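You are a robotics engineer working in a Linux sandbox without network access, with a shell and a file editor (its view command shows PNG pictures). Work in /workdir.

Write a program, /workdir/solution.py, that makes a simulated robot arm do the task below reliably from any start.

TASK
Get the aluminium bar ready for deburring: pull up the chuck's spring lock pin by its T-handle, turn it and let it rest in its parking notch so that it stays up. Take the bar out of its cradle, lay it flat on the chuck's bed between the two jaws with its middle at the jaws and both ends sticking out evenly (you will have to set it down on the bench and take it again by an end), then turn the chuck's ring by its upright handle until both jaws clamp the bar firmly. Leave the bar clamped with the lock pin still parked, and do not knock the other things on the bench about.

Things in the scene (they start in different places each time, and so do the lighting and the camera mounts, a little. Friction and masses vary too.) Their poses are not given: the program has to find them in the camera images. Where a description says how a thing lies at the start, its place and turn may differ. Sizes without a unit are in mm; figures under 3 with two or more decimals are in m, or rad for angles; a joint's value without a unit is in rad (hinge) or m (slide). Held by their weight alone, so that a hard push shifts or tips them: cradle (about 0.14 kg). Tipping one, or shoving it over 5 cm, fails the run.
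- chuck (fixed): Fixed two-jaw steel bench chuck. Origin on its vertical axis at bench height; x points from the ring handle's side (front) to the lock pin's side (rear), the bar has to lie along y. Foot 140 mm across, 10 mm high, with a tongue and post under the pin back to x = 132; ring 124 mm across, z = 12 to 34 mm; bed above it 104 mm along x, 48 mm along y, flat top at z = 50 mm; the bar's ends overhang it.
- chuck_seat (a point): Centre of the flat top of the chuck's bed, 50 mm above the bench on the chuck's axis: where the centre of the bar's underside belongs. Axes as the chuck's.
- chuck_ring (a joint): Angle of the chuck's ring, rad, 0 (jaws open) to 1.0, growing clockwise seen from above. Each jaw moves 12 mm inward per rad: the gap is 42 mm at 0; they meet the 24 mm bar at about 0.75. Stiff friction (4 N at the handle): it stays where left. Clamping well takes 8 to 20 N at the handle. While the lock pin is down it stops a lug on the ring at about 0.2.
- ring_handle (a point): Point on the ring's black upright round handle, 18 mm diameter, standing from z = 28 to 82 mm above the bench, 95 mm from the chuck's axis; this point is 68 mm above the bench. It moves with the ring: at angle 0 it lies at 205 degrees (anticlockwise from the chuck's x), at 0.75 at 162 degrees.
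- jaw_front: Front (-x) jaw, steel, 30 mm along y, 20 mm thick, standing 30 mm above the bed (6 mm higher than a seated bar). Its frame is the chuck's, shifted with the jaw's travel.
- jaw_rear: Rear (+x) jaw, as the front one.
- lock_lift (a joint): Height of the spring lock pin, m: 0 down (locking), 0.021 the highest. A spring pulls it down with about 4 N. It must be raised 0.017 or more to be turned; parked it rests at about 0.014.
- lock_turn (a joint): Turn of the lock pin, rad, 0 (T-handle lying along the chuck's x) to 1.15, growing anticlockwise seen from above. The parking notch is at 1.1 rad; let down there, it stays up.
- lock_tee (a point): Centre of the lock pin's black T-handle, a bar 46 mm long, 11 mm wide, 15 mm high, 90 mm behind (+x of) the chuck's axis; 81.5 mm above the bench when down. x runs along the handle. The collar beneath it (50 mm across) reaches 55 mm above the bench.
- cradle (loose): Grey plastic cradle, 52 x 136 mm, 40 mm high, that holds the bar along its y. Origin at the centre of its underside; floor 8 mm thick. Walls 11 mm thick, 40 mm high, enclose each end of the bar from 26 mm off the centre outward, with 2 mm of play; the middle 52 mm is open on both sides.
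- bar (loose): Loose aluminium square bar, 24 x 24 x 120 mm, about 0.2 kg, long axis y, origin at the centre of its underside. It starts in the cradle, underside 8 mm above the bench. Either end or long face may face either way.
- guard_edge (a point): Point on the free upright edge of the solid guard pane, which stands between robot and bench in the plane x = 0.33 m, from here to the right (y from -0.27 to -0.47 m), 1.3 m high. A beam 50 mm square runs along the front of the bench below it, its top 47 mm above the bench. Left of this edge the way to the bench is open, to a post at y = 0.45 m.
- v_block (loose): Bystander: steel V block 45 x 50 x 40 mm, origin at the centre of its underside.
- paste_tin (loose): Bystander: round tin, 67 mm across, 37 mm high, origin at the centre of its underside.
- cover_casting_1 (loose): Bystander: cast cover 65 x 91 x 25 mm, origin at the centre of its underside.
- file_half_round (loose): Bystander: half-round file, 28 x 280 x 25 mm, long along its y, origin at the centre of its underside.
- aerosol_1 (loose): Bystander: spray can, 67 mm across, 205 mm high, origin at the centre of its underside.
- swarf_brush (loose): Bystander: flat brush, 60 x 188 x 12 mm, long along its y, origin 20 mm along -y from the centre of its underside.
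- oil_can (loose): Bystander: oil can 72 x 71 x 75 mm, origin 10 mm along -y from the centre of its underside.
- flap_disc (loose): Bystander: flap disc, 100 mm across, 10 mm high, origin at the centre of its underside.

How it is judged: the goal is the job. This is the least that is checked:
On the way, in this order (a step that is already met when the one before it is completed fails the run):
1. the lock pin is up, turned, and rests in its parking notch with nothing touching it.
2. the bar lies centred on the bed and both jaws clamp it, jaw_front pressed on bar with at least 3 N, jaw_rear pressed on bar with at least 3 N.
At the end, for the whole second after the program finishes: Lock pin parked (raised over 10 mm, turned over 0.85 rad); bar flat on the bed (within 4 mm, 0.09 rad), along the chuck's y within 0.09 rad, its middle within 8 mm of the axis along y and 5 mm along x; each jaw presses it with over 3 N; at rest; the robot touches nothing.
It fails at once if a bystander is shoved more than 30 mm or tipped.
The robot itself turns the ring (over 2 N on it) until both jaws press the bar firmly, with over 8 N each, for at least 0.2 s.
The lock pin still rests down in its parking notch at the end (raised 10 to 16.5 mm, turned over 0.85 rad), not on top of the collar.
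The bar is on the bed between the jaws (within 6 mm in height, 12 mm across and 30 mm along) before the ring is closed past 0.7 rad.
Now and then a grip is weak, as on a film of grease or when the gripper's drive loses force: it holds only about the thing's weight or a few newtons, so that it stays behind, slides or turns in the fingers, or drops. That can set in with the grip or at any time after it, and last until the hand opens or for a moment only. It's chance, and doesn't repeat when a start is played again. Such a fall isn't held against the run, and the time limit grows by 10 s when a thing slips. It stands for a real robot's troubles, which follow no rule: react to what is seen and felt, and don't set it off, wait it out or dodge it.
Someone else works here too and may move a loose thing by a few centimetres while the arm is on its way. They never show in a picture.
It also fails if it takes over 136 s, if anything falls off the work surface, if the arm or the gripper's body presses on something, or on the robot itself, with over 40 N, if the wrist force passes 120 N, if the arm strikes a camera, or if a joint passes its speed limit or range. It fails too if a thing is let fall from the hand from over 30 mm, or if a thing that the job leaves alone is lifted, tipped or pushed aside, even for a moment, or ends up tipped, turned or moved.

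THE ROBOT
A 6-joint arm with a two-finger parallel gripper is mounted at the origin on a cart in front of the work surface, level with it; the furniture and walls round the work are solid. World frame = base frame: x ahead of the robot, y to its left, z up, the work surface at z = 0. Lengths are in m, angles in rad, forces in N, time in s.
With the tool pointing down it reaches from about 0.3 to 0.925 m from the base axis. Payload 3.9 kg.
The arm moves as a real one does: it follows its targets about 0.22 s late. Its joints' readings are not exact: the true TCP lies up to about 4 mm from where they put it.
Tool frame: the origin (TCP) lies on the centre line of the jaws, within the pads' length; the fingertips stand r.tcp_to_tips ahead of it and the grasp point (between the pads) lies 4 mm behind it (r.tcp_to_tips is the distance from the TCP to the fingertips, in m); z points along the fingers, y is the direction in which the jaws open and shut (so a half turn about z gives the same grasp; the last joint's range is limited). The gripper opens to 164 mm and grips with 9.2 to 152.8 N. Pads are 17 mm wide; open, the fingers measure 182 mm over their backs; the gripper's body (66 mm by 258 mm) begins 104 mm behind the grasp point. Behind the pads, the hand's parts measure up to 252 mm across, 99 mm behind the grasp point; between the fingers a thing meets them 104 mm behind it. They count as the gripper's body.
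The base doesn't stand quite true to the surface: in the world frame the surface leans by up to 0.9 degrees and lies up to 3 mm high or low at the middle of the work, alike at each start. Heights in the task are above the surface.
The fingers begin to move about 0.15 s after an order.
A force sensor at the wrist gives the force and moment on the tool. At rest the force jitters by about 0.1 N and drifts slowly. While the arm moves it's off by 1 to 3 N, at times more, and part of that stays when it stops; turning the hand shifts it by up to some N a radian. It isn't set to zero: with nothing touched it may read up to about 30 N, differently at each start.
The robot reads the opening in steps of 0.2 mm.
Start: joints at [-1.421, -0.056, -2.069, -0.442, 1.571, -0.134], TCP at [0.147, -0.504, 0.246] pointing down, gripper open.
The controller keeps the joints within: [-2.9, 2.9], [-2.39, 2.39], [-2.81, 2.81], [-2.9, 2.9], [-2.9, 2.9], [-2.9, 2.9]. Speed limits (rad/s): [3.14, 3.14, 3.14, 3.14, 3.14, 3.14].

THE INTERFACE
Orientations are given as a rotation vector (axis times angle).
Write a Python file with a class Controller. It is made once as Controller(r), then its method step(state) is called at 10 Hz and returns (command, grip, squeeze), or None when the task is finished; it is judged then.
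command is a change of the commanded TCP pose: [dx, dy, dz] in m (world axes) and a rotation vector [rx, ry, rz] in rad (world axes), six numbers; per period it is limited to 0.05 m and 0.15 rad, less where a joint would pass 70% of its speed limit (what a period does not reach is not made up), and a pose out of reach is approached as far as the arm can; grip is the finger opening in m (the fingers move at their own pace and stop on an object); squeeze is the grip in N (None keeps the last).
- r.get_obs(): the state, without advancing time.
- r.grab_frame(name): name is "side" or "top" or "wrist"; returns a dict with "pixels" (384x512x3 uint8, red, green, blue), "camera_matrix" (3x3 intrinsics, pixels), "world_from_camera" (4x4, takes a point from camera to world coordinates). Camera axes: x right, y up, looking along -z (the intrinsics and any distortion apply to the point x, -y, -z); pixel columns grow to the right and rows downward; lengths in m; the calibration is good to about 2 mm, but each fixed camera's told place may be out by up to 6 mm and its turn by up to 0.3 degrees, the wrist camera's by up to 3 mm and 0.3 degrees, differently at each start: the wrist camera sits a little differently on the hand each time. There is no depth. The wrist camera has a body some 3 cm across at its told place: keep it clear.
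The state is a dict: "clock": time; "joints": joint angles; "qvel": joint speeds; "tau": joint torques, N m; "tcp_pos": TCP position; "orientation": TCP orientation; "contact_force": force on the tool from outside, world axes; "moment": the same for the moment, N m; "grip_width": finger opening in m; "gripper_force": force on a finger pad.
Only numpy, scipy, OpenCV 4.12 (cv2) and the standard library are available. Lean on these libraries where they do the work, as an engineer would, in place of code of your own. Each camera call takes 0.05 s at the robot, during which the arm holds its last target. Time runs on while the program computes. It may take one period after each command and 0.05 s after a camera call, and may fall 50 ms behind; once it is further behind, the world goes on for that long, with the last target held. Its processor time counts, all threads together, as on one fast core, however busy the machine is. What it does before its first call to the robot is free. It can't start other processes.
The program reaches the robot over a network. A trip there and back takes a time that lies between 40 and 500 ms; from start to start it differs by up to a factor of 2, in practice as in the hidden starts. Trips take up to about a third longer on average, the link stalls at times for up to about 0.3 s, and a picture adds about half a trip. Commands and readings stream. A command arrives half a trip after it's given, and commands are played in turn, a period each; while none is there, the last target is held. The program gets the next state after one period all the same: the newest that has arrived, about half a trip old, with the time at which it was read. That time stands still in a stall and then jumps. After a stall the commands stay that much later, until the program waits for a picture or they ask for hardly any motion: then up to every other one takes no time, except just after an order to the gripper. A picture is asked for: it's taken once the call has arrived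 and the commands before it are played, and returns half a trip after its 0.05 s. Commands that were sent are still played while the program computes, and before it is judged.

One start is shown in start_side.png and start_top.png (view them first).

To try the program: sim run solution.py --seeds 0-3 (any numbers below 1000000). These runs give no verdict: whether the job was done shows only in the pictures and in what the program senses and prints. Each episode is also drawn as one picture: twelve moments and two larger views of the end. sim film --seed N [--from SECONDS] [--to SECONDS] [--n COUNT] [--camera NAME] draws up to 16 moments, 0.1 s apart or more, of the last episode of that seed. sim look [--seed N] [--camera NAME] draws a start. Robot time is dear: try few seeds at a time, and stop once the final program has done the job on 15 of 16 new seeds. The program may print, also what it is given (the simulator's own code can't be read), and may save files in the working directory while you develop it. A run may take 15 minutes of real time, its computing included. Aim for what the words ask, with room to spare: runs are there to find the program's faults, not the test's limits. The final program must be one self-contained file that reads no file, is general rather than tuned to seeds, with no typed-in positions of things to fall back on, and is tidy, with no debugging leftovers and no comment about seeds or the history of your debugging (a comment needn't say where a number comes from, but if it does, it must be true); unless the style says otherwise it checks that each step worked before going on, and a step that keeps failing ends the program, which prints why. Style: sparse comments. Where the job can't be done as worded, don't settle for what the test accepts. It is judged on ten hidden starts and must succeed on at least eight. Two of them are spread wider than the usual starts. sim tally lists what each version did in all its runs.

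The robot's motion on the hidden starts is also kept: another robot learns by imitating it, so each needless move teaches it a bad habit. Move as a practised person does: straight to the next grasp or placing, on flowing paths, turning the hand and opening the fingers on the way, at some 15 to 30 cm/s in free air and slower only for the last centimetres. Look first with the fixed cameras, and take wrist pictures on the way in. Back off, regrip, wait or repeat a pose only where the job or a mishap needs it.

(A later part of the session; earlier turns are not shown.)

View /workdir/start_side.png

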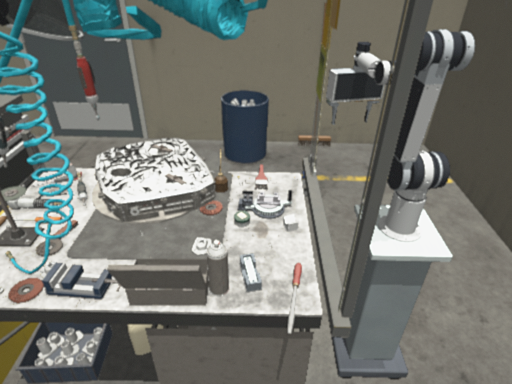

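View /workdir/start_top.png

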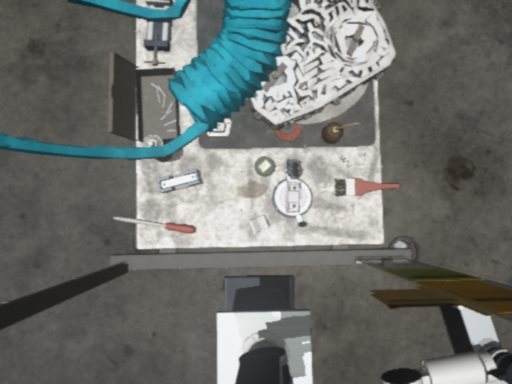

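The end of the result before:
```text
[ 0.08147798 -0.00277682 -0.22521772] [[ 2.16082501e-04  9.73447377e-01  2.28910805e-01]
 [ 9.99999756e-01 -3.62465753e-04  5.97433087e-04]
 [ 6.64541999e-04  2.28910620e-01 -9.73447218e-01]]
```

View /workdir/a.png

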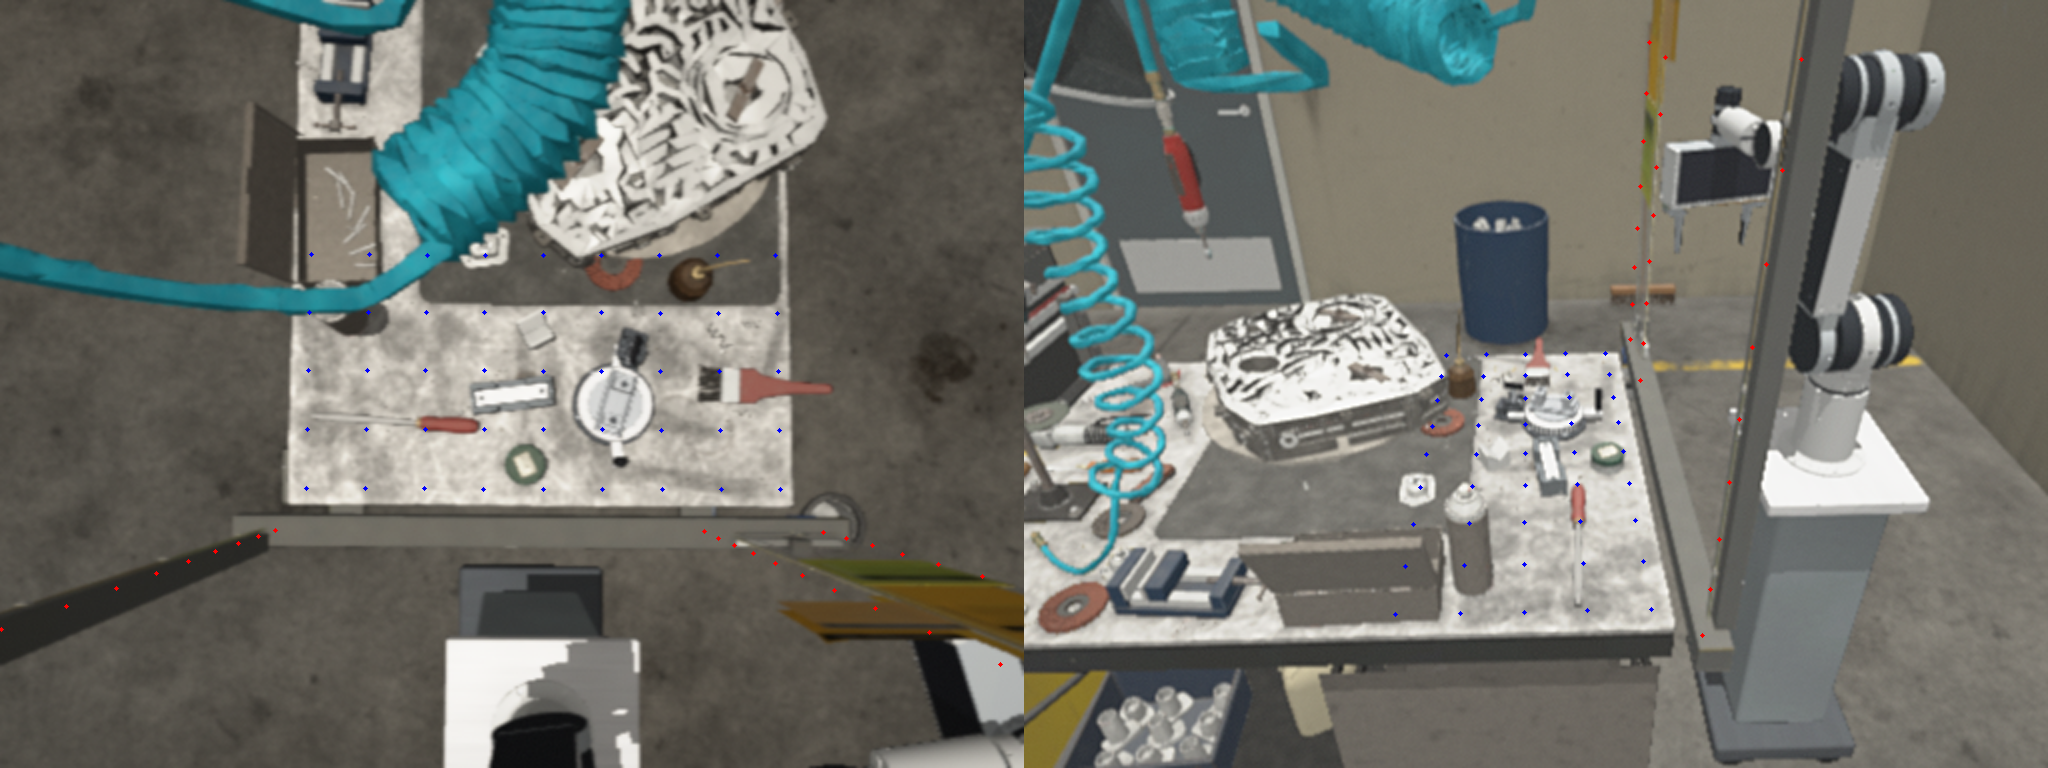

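```bash
cd /workdir; python3 -c "
import cv2
ims=[cv2.resize(cv2.imread('pics/look_%d.png'%i)[230:384,320:512],None,fx=2.5,fy=2.5,interpolation=cv2.INTER_CUBIC) for i in range(2,14)]
cv2.imwrite('a.png',cv2.vconcat([cv2.hconcat(ims[i:i+4]) for i in range(0,12,4)]))
"
```

View /workdir/a.png

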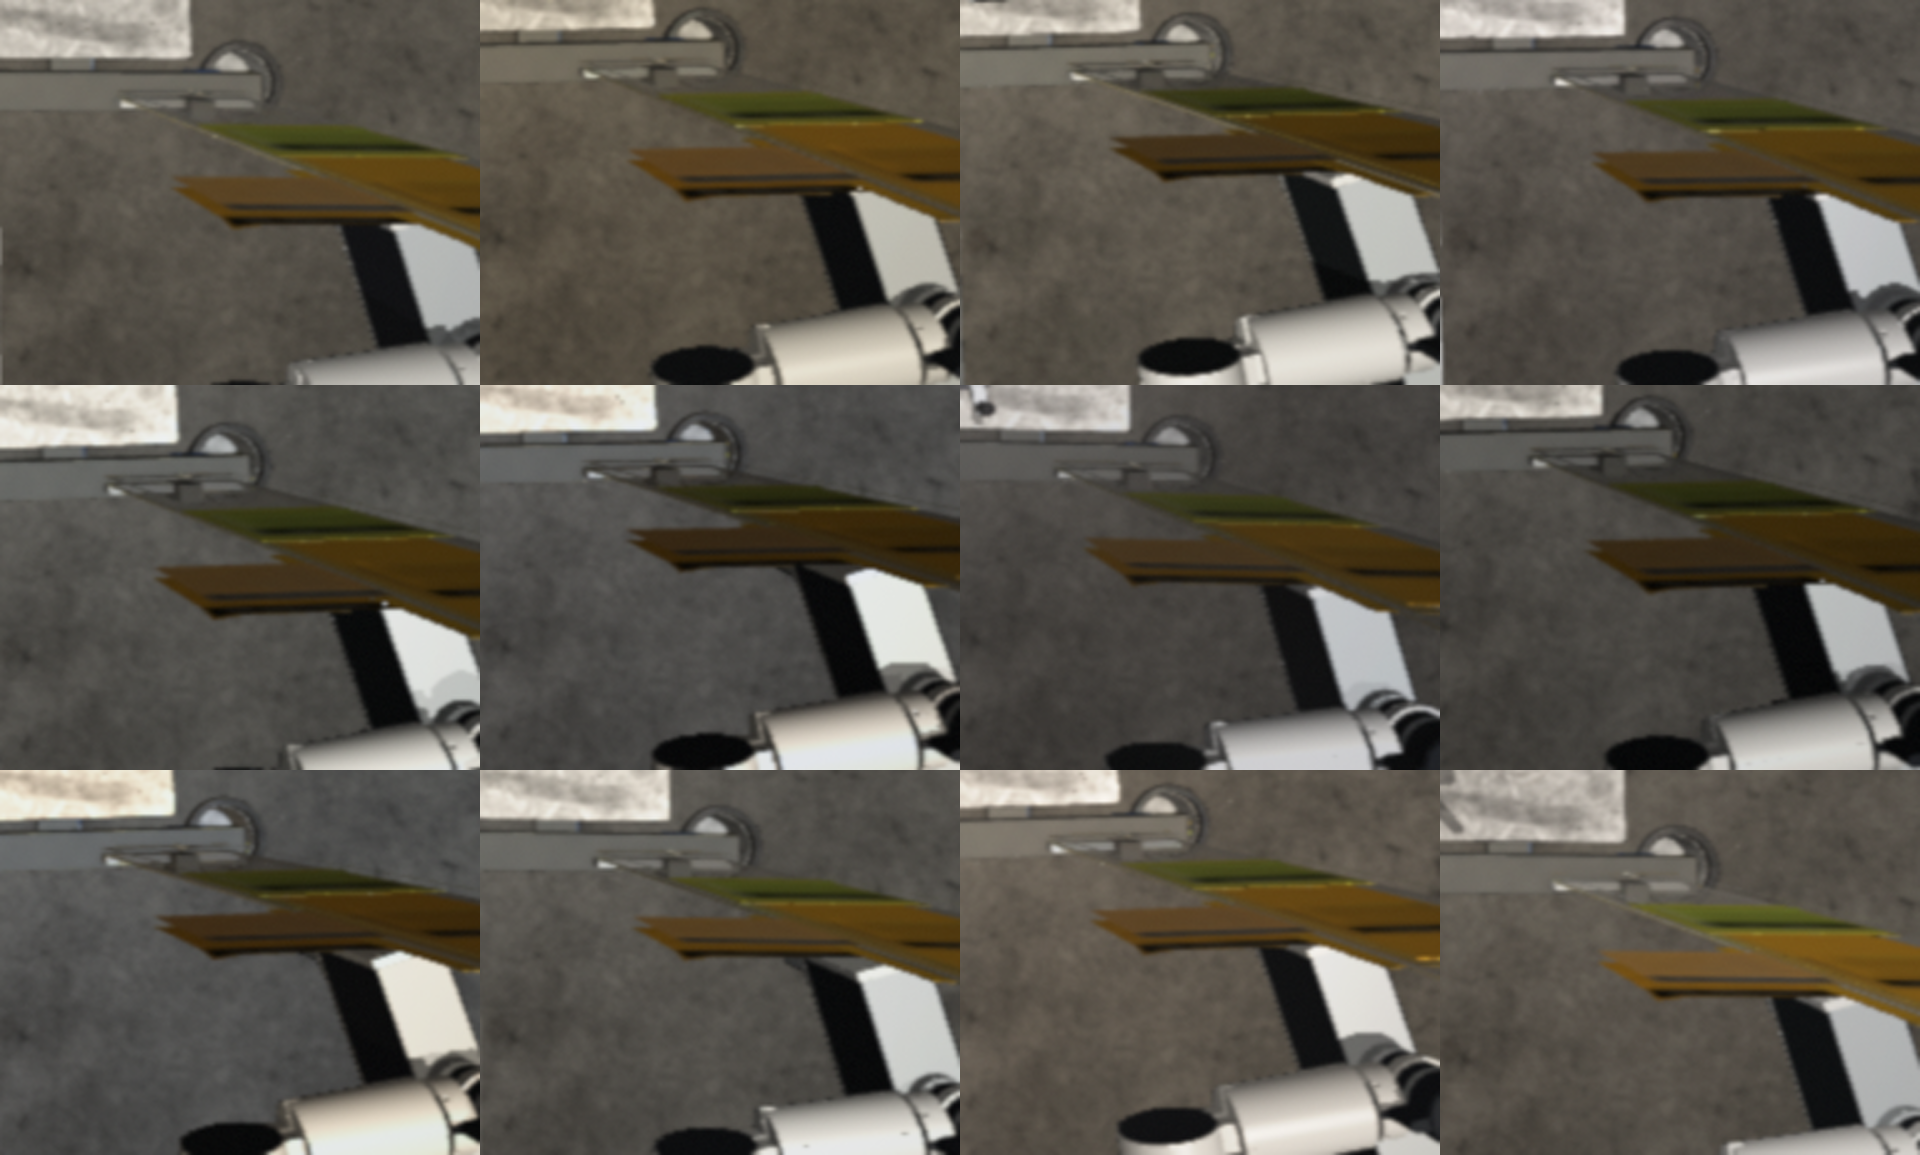

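```bash
cd /workdir; cat > probe2.py <<'E'
import numpy as np, cv2, pickle, time
from scipy.spatial.transform import Rotation as R
from scipy.interpolate import CubicSpline
def down(h): return R.from_euler('z',h)*R.from_euler('x',np.pi)
class Controller:
    def __init__(s, r):
        s.r=r; o=r.get_obs(); s.p=o['tcp_pos'].copy(); s.R=R.from_rotvec(o['orientation'])
        x=s.R.apply([1,0,0]); s.h=np.arctan2(x[1],x[0]); s.g=0.164; s.log=[]; s.pics=[]; s.gen=s.run()
    def to(s,q):
        Rn=down(q[3]); c=np.r_[q[:3]-s.p,(Rn*s.R.inv()).as_rotvec()]; s.p=np.array(q[:3]); s.h=q[3]; s.R=Rn; return c
    def move(s,pts,T):
        P=np.array([[*s.p,s.h]]+pts); d=np.r_[0,np.cumsum(np.linalg.norm(np.diff(P,axis=0)*[1,1,1,.1],axis=1))]
        cs=CubicSpline(d/d[-1],P,bc_type='natural'); n=int(T*10)
        for i in range(1,n+1):
            t=i/n; yield s.to(cs(3*t*t-2*t**3))
    def wait(s,n):
        for i in range(n): yield np.zeros(6)
    def pic(s,n='wrist'):
        t=s.st['clock']; f=s.r.grab_frame(n); o=s.r.get_obs(); s.pics.append((n,f,o,s.p.copy(),s.h)); print(n,t,o['clock'],o['tcp_pos']-s.p)
    def run(s):
        s.pic('top'); s.pic()
        s.g=0.05
        pol=lambda r,a,z:[r*np.cos(a),r*np.sin(a),z,a]
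        yield from s.move([pol(.37,-1.1,.25),pol(.295,-.75,.25),pol(.31,-.35,.25),[.43,-.09,.23,0],[.53,-.115,.2,0]],3.5)
        s.pic(); yield from s.wait(8); s.pic()
        for q in ([.56,-.115,.15,0],[.6,-.13,.13,-.2],[.56,-.115,.15,1.0],[.535,-.10,.13,1.57],[.555,.055,.15,1.57],[.555,.055,.09,1.57],[.555,.055,.15,0]):
            yield from s.move([q],1.5); s.pic(); yield from s.wait(8); s.pic()
        for g in (0.0,0.024,0.1):
            s.g=g; yield from s.wait(15); s.pic()
        s.pic('side'); s.pic('top')
    def step(s,st):
        s.st=st
        c=next(s.gen,None)
        s.log.append((st,s.p.copy(),s.h,s.g))
        if c is None:
            pickle.dump((s.log,s.pics),open('d/p2.pkl','wb')); return None
        return c,s.g,20
E
sim run probe2.py --seeds 0; ls pics | tail -3; python3 -c "
import cv2,pickle
L,P=pickle.load(open('d/p2.pkl','rb'))
ims=[P[i][1]['pixels'][:,:,::-1].copy() for i in (2,3,5,7,9,11,13,15,17,18,19,21)]
cv2.imwrite('a.png',cv2.vconcat([cv2.hconcat(ims[i:i+4]) for i in range(0,12,4)]))
"
```

View /workdir/a.png

```text
seed 0: ran (35.38 s)
  peaks (forces smoothed over 0.04 s; joint_speed as a share of its limit): {'wrist_N': 1.15, 'joint_speed': 0.47}
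  printed:
    top 0.0 0.2667 [ 6.59206191e-06 -1.95614995e-05  2.35679679e-05]
    wrist 0.0 0.6667 [ 9.22904715e-06 -1.73989302e-05  1.96659394e-05]
    wrist 4.1583 4.55 [-0.00304558  0.00073353  0.00111542]
    wrist 5.35 5.7417 [ 2.58702856e-05 -1.59092411e-04  2.90239453e-04]
    wrist 7.2417 7.6333 [-7.98251954e-04 -5.31890753e-05  8.45292315e-04]
    wrist 8.425 8.8167 [ 2.56682223e-05 -1.53902731e-04  2.90472389e-04]
    wrist 10.3167 10.7083 [-0.00065561  0.00014053  0.00062139]
    wrist 11.5083 11.8917 [ 4.79651342e-05 -1.07727429e-04  2.92962796e-04]
    wrist 13.4 13.7917 [ 0.00161958 -0.00189788  0.00045363]
    wrist 14.5917 14.975 [ 3.05421786e-05 -1.50102075e-04  2.91359693e-04]
    wrist 16.4 16.875 [ 0.00042393 -0.00038207  0.00060484]
    wrist 17.675 18.075 [ 3.43497802e-05 -1.44640681e-04  2.90837119e-04]
    wrist 19.575 19.975 [-2.4691447e-04 -2.7793037e-03  9.0456770e-05]
    wrist 20.775 21.175 [ 2.80302678e-05 -1.40126753e-04  2.91677244e-04]
    wrist 22.675 23.075 [ 2.77337289e-05 -1.46147660e-04  1.29927352e-03]
    wrist 23.875 24.2833 [ 3.11449788e-05 -1.42774772e-04  2.87633555e-04]
    wrist 25.7833 26.175 [-0.00089628 -0.0001363  -0.00215374]
    wrist 26.9167 27.5083 [ 2.39779065e-05 -1.60146200e-04  2.83016753e-04]
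    wrist 29.0083 29.4 [ 3.08095077e-05 -1.59082316e-04  2.93366446e-04]
    wrist 30.9 31.3167 [ 2.72715336e-05 -1.61072804e-04  2.90239386e-04]
    wrist 32.8167 33.2083 [ 2.99424124e-05 -1.62542293e-04  2.91402725e-04]
    side 32.8167 33.6 [ 2.28575562e-05 -1.59229128e-04  2.81812432e-04]
    top 32.8167 33.975 [ 2.98783441e-05 -1.61794985e-04  2.90461843e-04]
seed 0 drawn, picture: /workdir/pics/film_3_0.png
1 run
look_7.png
look_8.png
look_9.png
```

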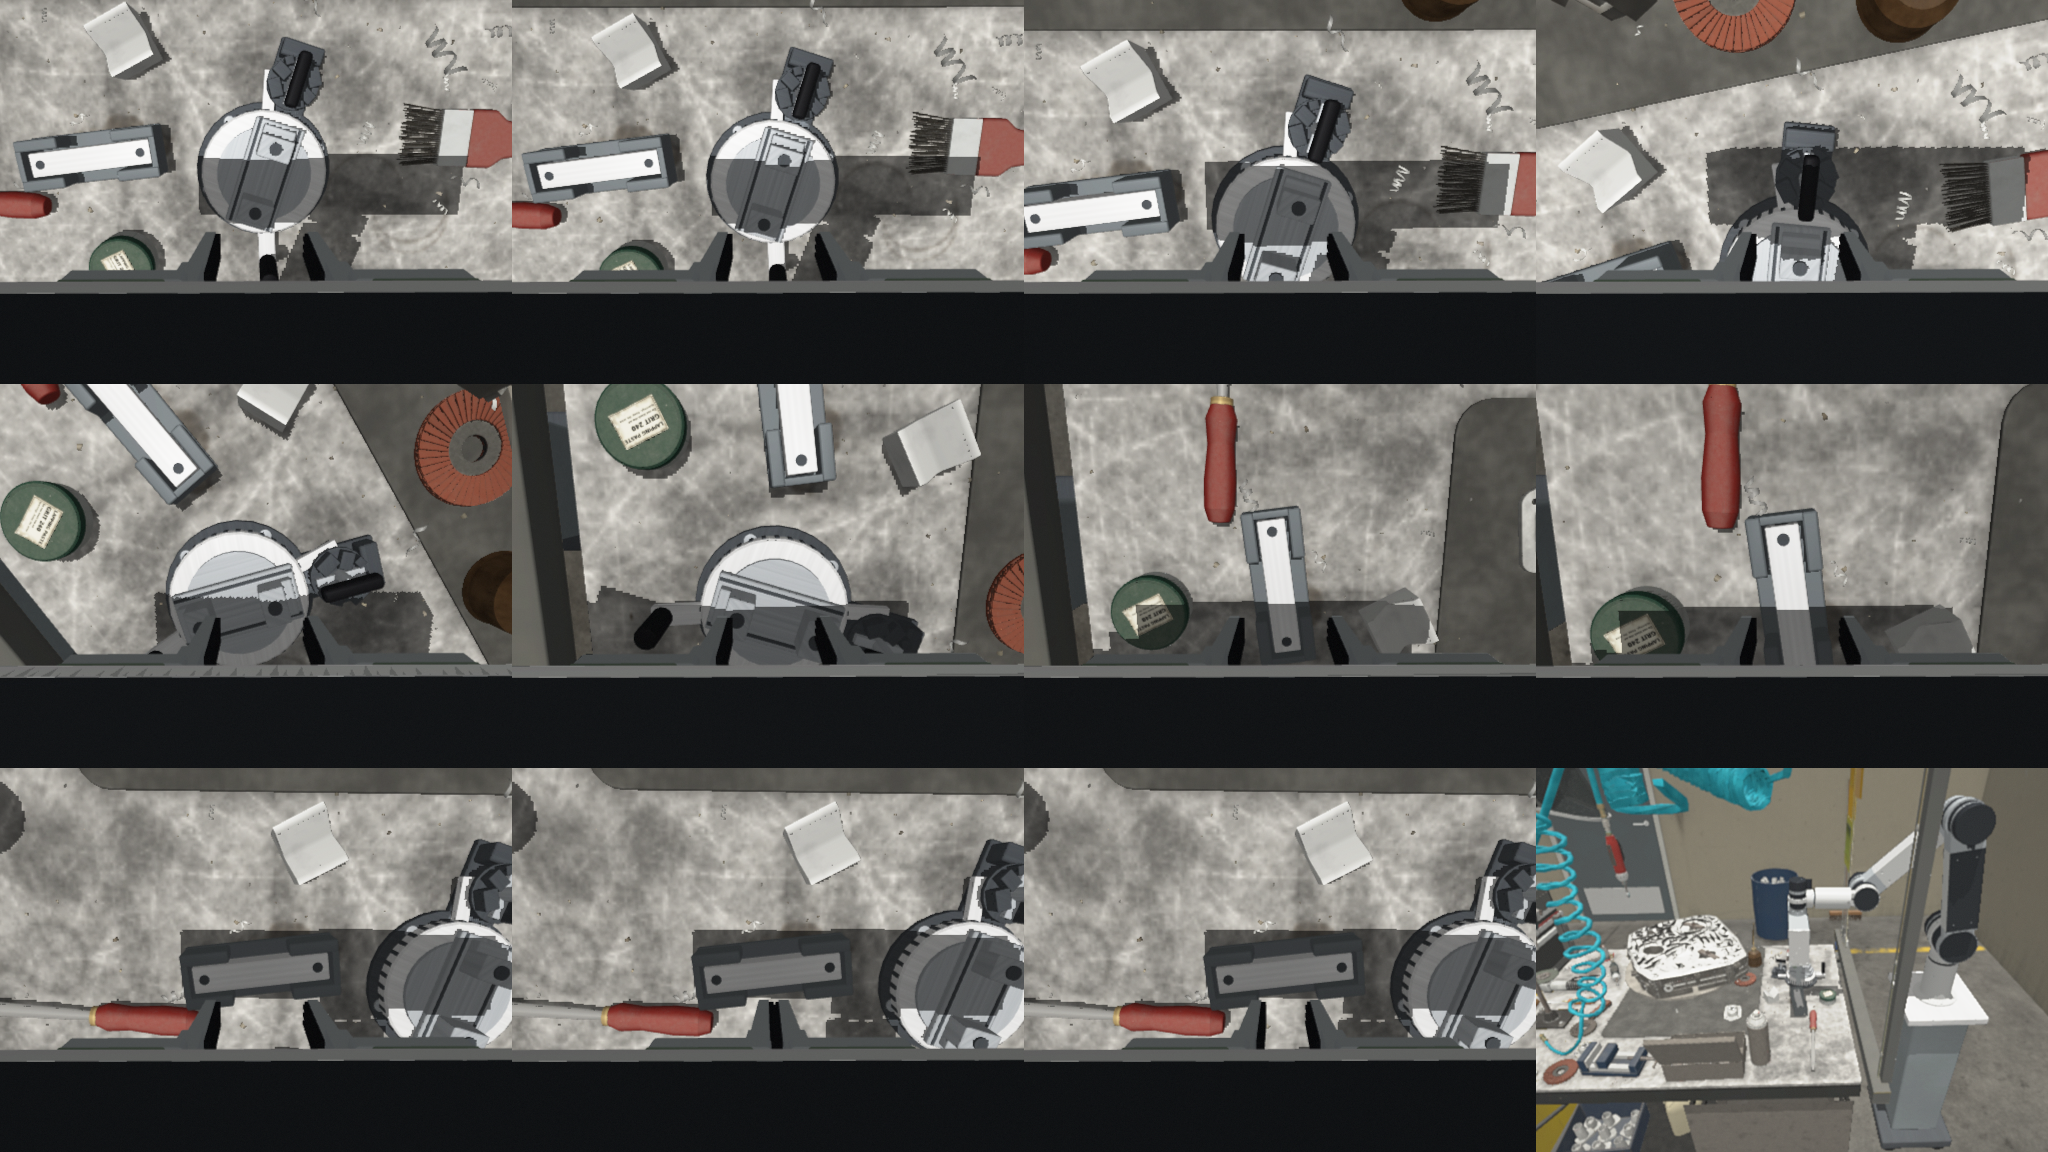

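```bash
cd /workdir; python3 -c "
import cv2,pickle,numpy as np
L,P=pickle.load(open('d/p2.pkl','rb'))
def z(i,x,y,w=200,h=250):
    im=P[i][1]['pixels'][y:y+h,x:x+w,::-1]; im=np.uint8(255*(im/255.)**.6)
    return cv2.resize(im,None,fx=3.3,fy=3.3,interpolation=cv2.INTER_CUBIC)
cv2.imwrite('a.png',cv2.vconcat([cv2.hconcat([z(3,170,35),z(5,170,50),z(7,170,50)]),cv2.hconcat([z(9,200,50),z(11,110,50),z(15,160,50)])]))
"
```

View /workdir/a.png

View /workdir/pics/film_3_0.png

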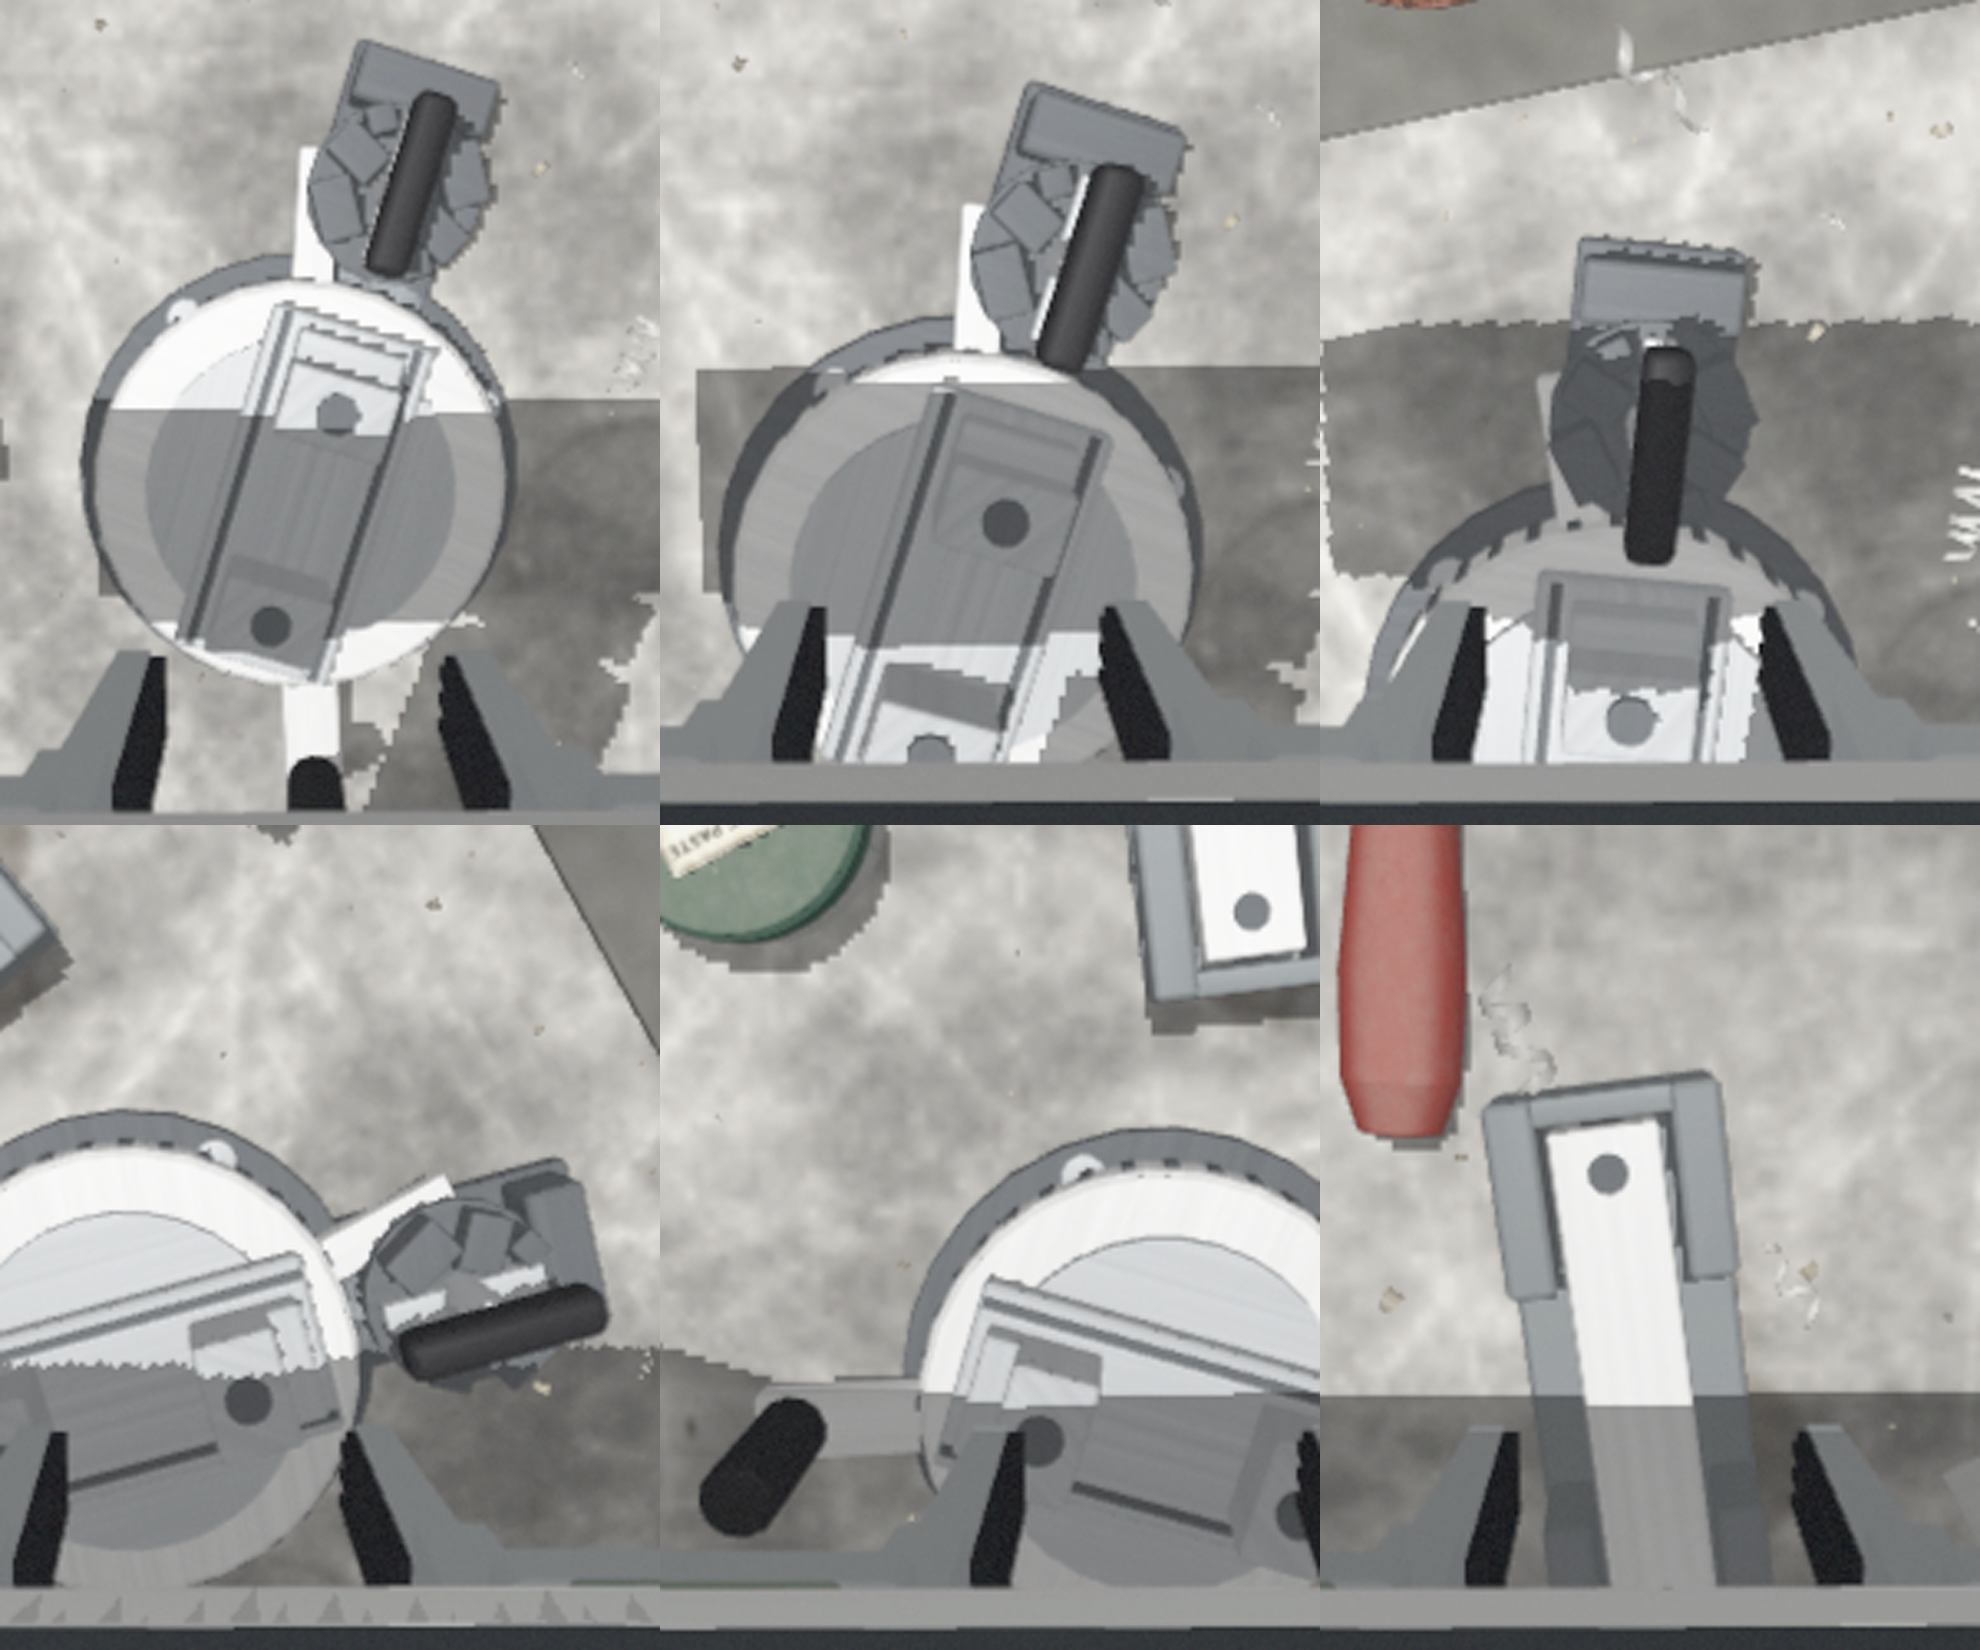

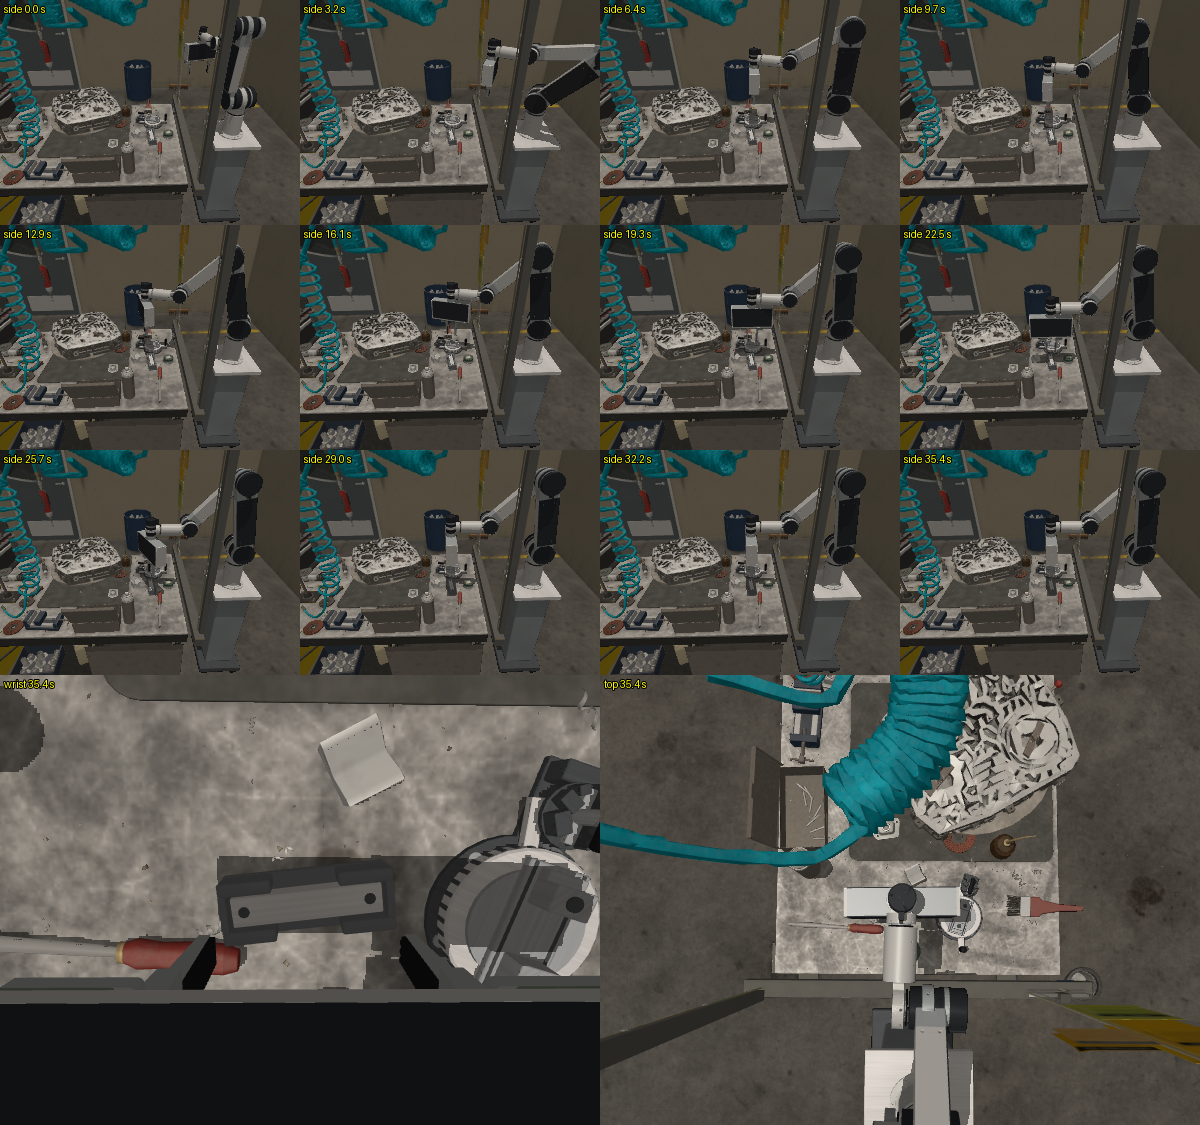

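```bash
cd /workdir; cat > v2.py <<'E'
import cv2,pickle,numpy as np
np.set_printoptions(precision=3,suppress=True,linewidth=200)
from scipy.spatial.transform import Rotation as R
L,P=pickle.load(open('d/p2.pkl','rb'))
for st,p,h,g in L[:70:2]+L[70:-45:6]: print('%.2f'%st['clock'],st['joints'],st['tcp_pos'],p,st['contact_force'],st['moment'])
for st,p,h,g in L[-47:]: print('%.2f'%st['clock'],g,st['grip_width'],st['gripper_force'],st['contact_force'])
for n,f,o,p,h in P:
    if n=='wrist':
        Rt=R.from_rotvec(o['orientation']).as_matrix();T=f['world_from_camera']
        print(1000*Rt.T@(T[:3,3]-o['tcp_pos']),f.keys())
E
python3 v2.py
```

```text
0.00 [-1.421 -0.056 -2.069 -0.441  1.571 -0.134] [ 0.147 -0.504  0.246] [ 0.147 -0.502  0.246] [  6.419  12.213 -20.449] [ 0.418 -0.017  0.122]
0.87 [-1.421 -0.056 -2.069 -0.441  1.571 -0.134] [ 0.147 -0.504  0.246] [ 0.148 -0.489  0.247] [  6.42   12.118 -20.689] [ 0.42  -0.02   0.112]
1.07 [-1.421 -0.057 -2.069 -0.441  1.571 -0.134] [ 0.147 -0.504  0.247] [ 0.15  -0.465  0.247] [  6.507  11.832 -20.246] [ 0.34  -0.03   0.104]
1.27 [-1.419 -0.073 -2.083 -0.441  1.571 -0.136] [ 0.147 -0.498  0.247] [ 0.152 -0.431  0.248] [  6.328  11.488 -20.564] [ 0.336 -0.007  0.101]
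1.47 [-1.411 -0.115 -2.118 -0.434  1.571 -0.141] [ 0.149 -0.48   0.248] [ 0.157 -0.389  0.249] [  6.368  11.576 -20.733] [0.353 0.008 0.121]
1.67 [-1.397 -0.181 -2.169 -0.418  1.571 -0.148] [ 0.151 -0.453  0.249] [ 0.165 -0.342  0.25 ] [  6.549  11.583 -20.798] [0.372 0.025 0.117]
1.87 [-1.375 -0.271 -2.229 -0.389  1.571 -0.158] [ 0.154 -0.417  0.25 ] [ 0.178 -0.291  0.25 ] [  6.416  11.85  -20.672] [0.372 0.02  0.118]
2.07 [-1.339 -0.382 -2.292 -0.34   1.571 -0.172] [ 0.16  -0.374  0.251] [ 0.198 -0.239  0.25 ] [  5.889  11.227 -21.211] [0.379 0.045 0.108]
2.27 [-1.28  -0.505 -2.347 -0.273  1.571 -0.194] [ 0.171 -0.326  0.252] [ 0.223 -0.187  0.25 ] [  5.16   12.589 -19.799] [0.37  0.062 0.108]
2.47 [-1.188 -0.624 -2.389 -0.196  1.571 -0.219] [ 0.187 -0.275  0.251] [ 0.255 -0.138  0.251] [  5.384  12.6   -20.495] [0.353 0.043 0.098]
2.66 [-1.059 -0.716 -2.413 -0.128  1.571 -0.234] [ 0.207 -0.226  0.251] [ 0.297 -0.103  0.25 ] [  5.149  12.318 -20.66 ] [0.345 0.044 0.099]
2.86 [-0.883 -0.767 -2.422 -0.087  1.571 -0.235] [ 0.235 -0.175  0.251] [ 0.347 -0.088  0.245] [  4.676  12.037 -20.225] [0.356 0.03  0.066]
3.07 [-0.685 -0.742 -2.42  -0.107  1.571 -0.229] [ 0.269 -0.129  0.25 ] [ 0.399 -0.087  0.237] [  4.317  13.491 -20.373] [0.355 0.025 0.047]
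3.27 [-0.531 -0.633 -2.399 -0.195  1.571 -0.253] [ 0.313 -0.102  0.248] [ 0.444 -0.092  0.226] [  4.588  12.604 -19.508] [ 0.327 -0.002  0.029]
3.47 [-0.434 -0.478 -2.359 -0.31   1.571 -0.304] [ 0.362 -0.09   0.243] [ 0.48  -0.101  0.216] [  4.14   12.566 -20.362] [ 0.273 -0.062  0.012]
3.67 [-0.383 -0.321 -2.305 -0.413  1.571 -0.35 ] [ 0.411 -0.09   0.235] [ 0.507 -0.108  0.208] [  4.294  11.766 -20.729] [ 0.228 -0.128 -0.004]
3.87 [-0.36  -0.187 -2.248 -0.489  1.571 -0.368] [ 0.453 -0.095  0.224] [ 0.524 -0.113  0.202] [  5.267  11.712 -21.063] [ 0.2   -0.142 -0.003]
4.06 [-0.35  -0.087 -2.198 -0.539  1.571 -0.367] [ 0.485 -0.102  0.215] [ 0.53  -0.115  0.2  ] [  4.977  11.314 -19.862] [ 0.178 -0.159 -0.003]
4.66 [-0.344  0.044 -2.119 -0.592  1.571 -0.345] [ 0.529 -0.115  0.201] [ 0.53  -0.115  0.2  ] [  4.4    11.159 -20.532] [ 0.177 -0.104 -0.006]
4.85 [-0.344  0.046 -2.117 -0.593  1.571 -0.344] [ 0.53  -0.115  0.2  ] [ 0.53  -0.115  0.2  ] [  4.24   11.132 -20.73 ] [ 0.188 -0.085 -0.012]
5.06 [-0.344  0.047 -2.116 -0.593  1.571 -0.344] [ 0.53  -0.115  0.2  ] [ 0.53  -0.115  0.2  ] [  4.142  11.456 -20.879] [ 0.173 -0.079 -0.002]
5.26 [-0.344  0.047 -2.116 -0.593  1.571 -0.344] [ 0.53  -0.115  0.2  ] [ 0.53  -0.115  0.2  ] [  4.14   11.341 -20.591] [ 0.198 -0.079 -0.016]
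5.84 [-0.344  0.047 -2.116 -0.593  1.571 -0.344] [ 0.53  -0.115  0.2  ] [ 0.531 -0.115  0.198] [  4.369  11.267 -20.576] [ 0.169 -0.079  0.005]
6.04 [-0.344  0.047 -2.116 -0.593  1.571 -0.344] [ 0.53  -0.115  0.2  ] [ 0.535 -0.115  0.191] [  4.128  11.327 -20.587] [ 0.183 -0.076 -0.006]
6.24 [-0.344  0.05  -2.116 -0.597  1.571 -0.343] [ 0.531 -0.115  0.2  ] [ 0.541 -0.115  0.182] [  3.858  11.579 -20.677] [ 0.178 -0.066 -0.002]
6.43 [-0.342  0.061 -2.116 -0.609  1.571 -0.342] [ 0.534 -0.115  0.196] [ 0.546 -0.115  0.173] [  3.948  11.352 -20.339] [ 0.183 -0.082 -0.002]
6.64 [-0.339  0.083 -2.118 -0.632  1.571 -0.339] [ 0.538 -0.115  0.189] [ 0.552 -0.115  0.163] [  4.424  11.336 -20.166] [ 0.209 -0.073  0.001]
6.84 [-0.336  0.11  -2.12  -0.66   1.571 -0.336] [ 0.543 -0.115  0.179] [ 0.557 -0.115  0.155] [  4.417  11.355 -20.55 ] [ 0.172 -0.089 -0.01 ]
7.03 [-0.333  0.138 -2.12  -0.688  1.571 -0.333] [ 0.548 -0.115  0.17 ] [ 0.56  -0.115  0.151] [  4.77   10.6   -20.698] [ 0.154 -0.097 -0.008]
7.24 [-0.33   0.166 -2.12  -0.715  1.571 -0.33 ] [ 0.554 -0.115  0.16 ] [ 0.56  -0.115  0.15 ] [  5.022  11.856 -21.243] [ 0.17  -0.121 -0.01 ]
7.83 [-0.326  0.197 -2.118 -0.745  1.571 -0.326] [ 0.56  -0.115  0.15 ] [ 0.56  -0.115  0.15 ] [  4.816  11.753 -20.802] [ 0.193 -0.109 -0.017]
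8.03 [-0.326  0.197 -2.118 -0.745  1.571 -0.326] [ 0.56  -0.115  0.15 ] [ 0.56  -0.115  0.15 ] [  4.911  11.508 -20.615] [ 0.186 -0.106 -0.003]
8.23 [-0.326  0.197 -2.118 -0.745  1.571 -0.326] [ 0.56  -0.115  0.15 ] [ 0.56  -0.115  0.15 ] [  5.046  11.78  -20.512] [ 0.195 -0.11  -0.004]
8.43 [-0.326  0.197 -2.118 -0.745  1.571 -0.326] [ 0.56  -0.115  0.15 ] [ 0.561 -0.115  0.15 ] [  5.004  11.675 -20.782] [ 0.18  -0.115 -0.01 ]
9.02 [-0.326  0.197 -2.118 -0.745  1.571 -0.326] [ 0.56  -0.115  0.15 ] [ 0.564 -0.117  0.148] [  4.91   11.78  -20.534] [ 0.187 -0.09  -0.011]
9.22 [-0.326  0.198 -2.117 -0.745  1.571 -0.325] [ 0.56  -0.115  0.15 ] [ 0.57  -0.119  0.145] [  4.567  11.395 -20.449] [ 0.202 -0.098 -0.009]
9.82 [-0.326  0.238 -2.088 -0.756  1.571 -0.26 ] [ 0.573 -0.12   0.144] [ 0.593 -0.127  0.134] [  4.728  11.586 -20.615] [ 0.18  -0.078 -0.009]
10.81 [-0.328  0.317 -2.025 -0.772  1.571 -0.13 ] [ 0.6  -0.13  0.13] [ 0.6  -0.13  0.13] [  4.478  11.59  -20.151] [ 0.212 -0.066  0.013]
11.40 [-0.328  0.318 -2.025 -0.772  1.571 -0.128] [ 0.6  -0.13  0.13] [ 0.6  -0.13  0.13] [  4.288  11.708 -20.065] [ 0.217 -0.04   0.025]
12.40 [-0.328  0.317 -2.025 -0.772  1.571 -0.149] [ 0.6   -0.13   0.131] [ 0.586 -0.125  0.137] [  4.236  11.86  -20.614] [ 0.181 -0.089  0.007]
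13.00 [-0.328  0.27  -2.063 -0.764  1.571 -0.627] [ 0.584 -0.125  0.139] [ 0.564 -0.117  0.148] [  4.75   10.318 -20.433] [ 0.167 -0.14  -0.045]
13.99 [-0.327  0.198 -2.116 -0.745  1.571 -1.322] [ 0.56  -0.116  0.15 ] [ 0.56  -0.115  0.15 ] [  4.105   9.966 -19.989] [ 0.196 -0.265 -0.091]
14.59 [-0.326  0.197 -2.117 -0.744  1.571 -1.326] [ 0.56  -0.115  0.15 ] [ 0.56  -0.115  0.15 ] [  4.305  10.095 -20.68 ] [ 0.174 -0.274 -0.093]
15.58 [-0.326  0.196 -2.122 -0.747  1.572 -1.355] [ 0.559 -0.114  0.149] [ 0.549 -0.108  0.141] [  4.859   9.061 -20.545] [ 0.144 -0.304 -0.107]
16.18 [-0.321  0.189 -2.168 -0.785  1.572 -1.61 ] [ 0.547 -0.107  0.14 ] [ 0.536 -0.101  0.131] [  4.864   9.266 -20.428] [ 0.201 -0.333 -0.096]
17.18 [-0.315  0.182 -2.216 -0.828  1.572 -1.884] [ 0.535 -0.1    0.13 ] [ 0.535 -0.1    0.13 ] [  5.341   8.826 -20.413] [ 0.234 -0.363 -0.089]
18.18 [-0.315  0.182 -2.217 -0.828  1.572 -1.885] [ 0.535 -0.1    0.13 ] [ 0.536 -0.092  0.131] [  5.608   8.877 -20.619] [ 0.238 -0.363 -0.09 ]
18.77 [-0.286  0.177 -2.217 -0.822  1.572 -1.856] [ 0.537 -0.084  0.132] [ 0.546 -0.015  0.141] [  5.361   8.487 -20.211] [ 0.188 -0.365 -0.105]
19.38 [-0.138  0.163 -2.192 -0.784  1.572 -1.709] [ 0.548 -0.005  0.142] [0.555 0.053 0.15 ] [  4.686   8.835 -21.602] [ 0.246 -0.367 -0.092]
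20.38 [-0.028  0.168 -2.155 -0.752  1.572 -1.598] [0.555 0.055 0.15 ] [0.555 0.055 0.15 ] [  5.23    9.07  -20.571] [ 0.231 -0.36  -0.103]
21.37 [-0.028  0.168 -2.154 -0.752  1.572 -1.598] [0.555 0.055 0.15 ] [0.555 0.055 0.144] [  5.383   9.273 -20.628] [ 0.241 -0.36  -0.108]
21.97 [-0.028  0.188 -2.167 -0.784  1.572 -1.598] [0.555 0.055 0.141] [0.555 0.055 0.111] [  4.77    9.561 -20.135] [ 0.246 -0.345 -0.096]
22.57 [-0.028  0.257 -2.206 -0.892  1.572 -1.598] [0.555 0.055 0.108] [0.555 0.055 0.09 ] [  5.253   8.901 -20.201] [ 0.227 -0.381 -0.091]
23.57 [-0.028  0.3   -2.225 -0.954  1.572 -1.598] [0.555 0.055 0.09 ] [0.555 0.055 0.09 ] [  5.078   9.065 -20.246] [ 0.236 -0.368 -0.1  ]
24.58 [-0.028  0.3   -2.225 -0.954  1.572 -1.598] [0.555 0.055 0.09 ] [0.555 0.055 0.101] [  5.307   8.848 -20.377] [ 0.245 -0.372 -0.093]
25.18 [-0.028  0.267 -2.213 -0.906  1.571 -1.217] [0.554 0.055 0.103] [0.555 0.055 0.134] [  4.267   8.868 -21.33 ] [ 0.17  -0.305 -0.094]
25.78 [-0.028  0.195 -2.174 -0.796  1.571 -0.368] [0.554 0.055 0.136] [0.555 0.055 0.15 ] [  4.184  11.574 -20.36 ] [ 0.161 -0.156 -0.064]
26.77 [-0.028  0.168 -2.155 -0.754  1.571 -0.043] [0.555 0.055 0.15 ] [0.555 0.055 0.15 ] [  4.04   11.2   -21.024] [ 0.164 -0.092 -0.021]
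26.88 0.05 0.049959 0.0 [  4.14   11.002 -20.784]
26.92 0.0 0.049959 0.0 [  4.151  11.001 -20.932]
27.61 0.0 0.049959 0.0 [  3.995  10.939 -20.889]
27.71 0.0 0.049959 0.0 [  3.941  11.104 -20.616]
27.81 0.0 0.049959 0.0 [  4.364  11.142 -20.781]
27.91 0.0 0.048861 0.0 [  4.165  10.85  -20.925]
28.01 0.0 0.037332000000000004 0.0 [  4.083  10.636 -20.893]
28.10 0.0 0.024156 0.0 [  4.212  10.977 -20.796]
28.20 0.0 0.009333000000000001 0.0 [  4.073  11.018 -21.098]
28.31 0.0 0.000915 0.0 [  4.11   10.903 -20.897]
28.41 0.0 0.000549 0.0 [  4.224  11.039 -20.823]
28.50 0.0 0.000549 0.0 [  4.113  10.814 -20.992]
28.61 0.0 0.000549 0.0 [  4.027  11.065 -20.955]
28.71 0.0 0.000549 0.0 [  4.073  11.021 -21.144]
28.81 0.0 0.000549 0.0 [  4.188  11.216 -20.688]
28.91 0.0 0.000549 0.0 [  4.081  11.169 -20.843]
29.01 0.024 0.000549 0.0 [  4.347  11.332 -20.923]
29.50 0.024 0.000549 0.0 [  4.2    11.395 -20.718]
29.60 0.024 0.000549 0.0 [  4.272  10.97  -20.872]
29.70 0.024 0.000549 0.0 [  4.224  11.043 -21.11 ]
29.80 0.024 0.001464 0.0 [  3.967  10.956 -20.745]
29.90 0.024 0.012993000000000001 0.0 [  4.109  11.201 -20.964]
30.00 0.024 0.022509 0.0 [  4.135  11.067 -21.034]
30.10 0.024 0.02379 0.0 [  4.245  11.045 -20.754]
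30.15 0.024 0.023973 0.0 [  4.04   10.868 -20.825]
30.15 0.024 0.023973 0.0 [  4.04   10.868 -20.825]
30.39 0.024 0.023973 0.0 [  4.108  10.891 -20.941]
30.50 0.024 0.023973 0.0 [  4.249  11.075 -20.885]
30.60 0.024 0.023973 0.0 [  4.29   10.846 -20.634]
30.69 0.024 0.023973 0.0 [  4.221  10.805 -20.886]
30.80 0.024 0.023973 0.0 [  4.125  11.025 -21.193]
30.90 0.1 0.023973 0.0 [  4.23   11.1   -20.849]
31.42 0.1 0.023973 0.0 [  4.442  11.117 -20.777]
31.51 0.1 0.023973 0.0 [  4.239  11.293 -20.698]
31.62 0.1 0.023973 0.0 [  4.245  10.9   -20.792]
31.72 0.1 0.025071 0.0 [  4.36   11.208 -20.895]
31.81 0.1 0.035502 0.0 [  4.102  11.36  -20.562]
31.92 0.1 0.051057 0.0 [  4.162  11.259 -20.783]
32.01 0.1 0.064782 0.0 [  4.02   11.147 -20.808]
32.12 0.1 0.080886 0.0 [  4.117  11.306 -20.846]
32.22 0.1 0.095343 0.0 [  4.373  11.105 -20.825]
32.32 0.1 0.099369 0.0 [  4.325  11.119 -20.804]
32.42 0.1 0.099918 0.0 [  4.104  11.116 -20.898]
32.52 0.1 0.099918 0.0 [  4.231  11.233 -20.921]
32.61 0.1 0.099918 0.0 [  4.323  11.11  -20.694]
32.72 0.1 0.099918 0.0 [  4.142  11.101 -20.973]
32.82 0.1 0.099918 0.0 [  4.346  11.172 -20.786]
[  81.466   -2.772 -225.195] dict_keys(['pixels', 'camera_matrix', 'world_from_camera'])
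[  75.212   -4.932 -227.103] dict_keys(['pixels', 'camera_matrix', 'world_from_camera'])
[  81.466   -2.781 -225.185] dict_keys(['pixels', 'camera_matrix', 'world_from_camera'])
[  79.843   -2.847 -227.069] dict_keys(['pixels', 'camera_matrix', 'world_from_camera'])
[  81.468   -2.773 -225.187] dict_keys(['pixels', 'camera_matrix', 'world_from_camera'])
[  79.605   -3.788 -226.06 ] dict_keys(['pixels', 'camera_matrix', 'world_from_camera'])
[  81.463   -2.772 -225.183] dict_keys(['pixels', 'camera_matrix', 'world_from_camera'])
[  81.937    3.775 -224.297] dict_keys(['pixels', 'camera_matrix', 'world_from_camera'])
[  81.464   -2.772 -225.19 ] dict_keys(['pixels', 'camera_matrix', 'world_from_camera'])
[  80.844    0.494 -226.031] dict_keys(['pixels', 'camera_matrix', 'world_from_camera'])
[  81.469   -2.778 -225.186] dict_keys(['pixels', 'camera_matrix', 'world_from_camera'])
[  74.141   -3.675 -224.498] dict_keys(['pixels', 'camera_matrix', 'world_from_camera'])
[  81.463   -2.776 -225.183] dict_keys(['pixels', 'camera_matrix', 'world_from_camera'])
[  81.469   -2.764 -227.977] dict_keys(['pixels', 'camera_matrix', 'world_from_camera'])
[  81.466   -2.779 -225.191] dict_keys(['pixels', 'camera_matrix', 'world_from_camera'])
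[  81.044   -8.866 -222.297] dict_keys(['pixels', 'camera_matrix', 'world_from_camera'])
[  81.464   -2.773 -225.192] dict_keys(['pixels', 'camera_matrix', 'world_from_camera'])
[  81.465   -2.773 -225.181] dict_keys(['pixels', 'camera_matrix', 'world_from_camera'])
[  81.466   -2.776 -225.185] dict_keys(['pixels', 'camera_matrix', 'world_from_camera'])
[  81.464   -2.777 -225.184] dict_keys(['pixels', 'camera_matrix', 'world_from_camera'])
```

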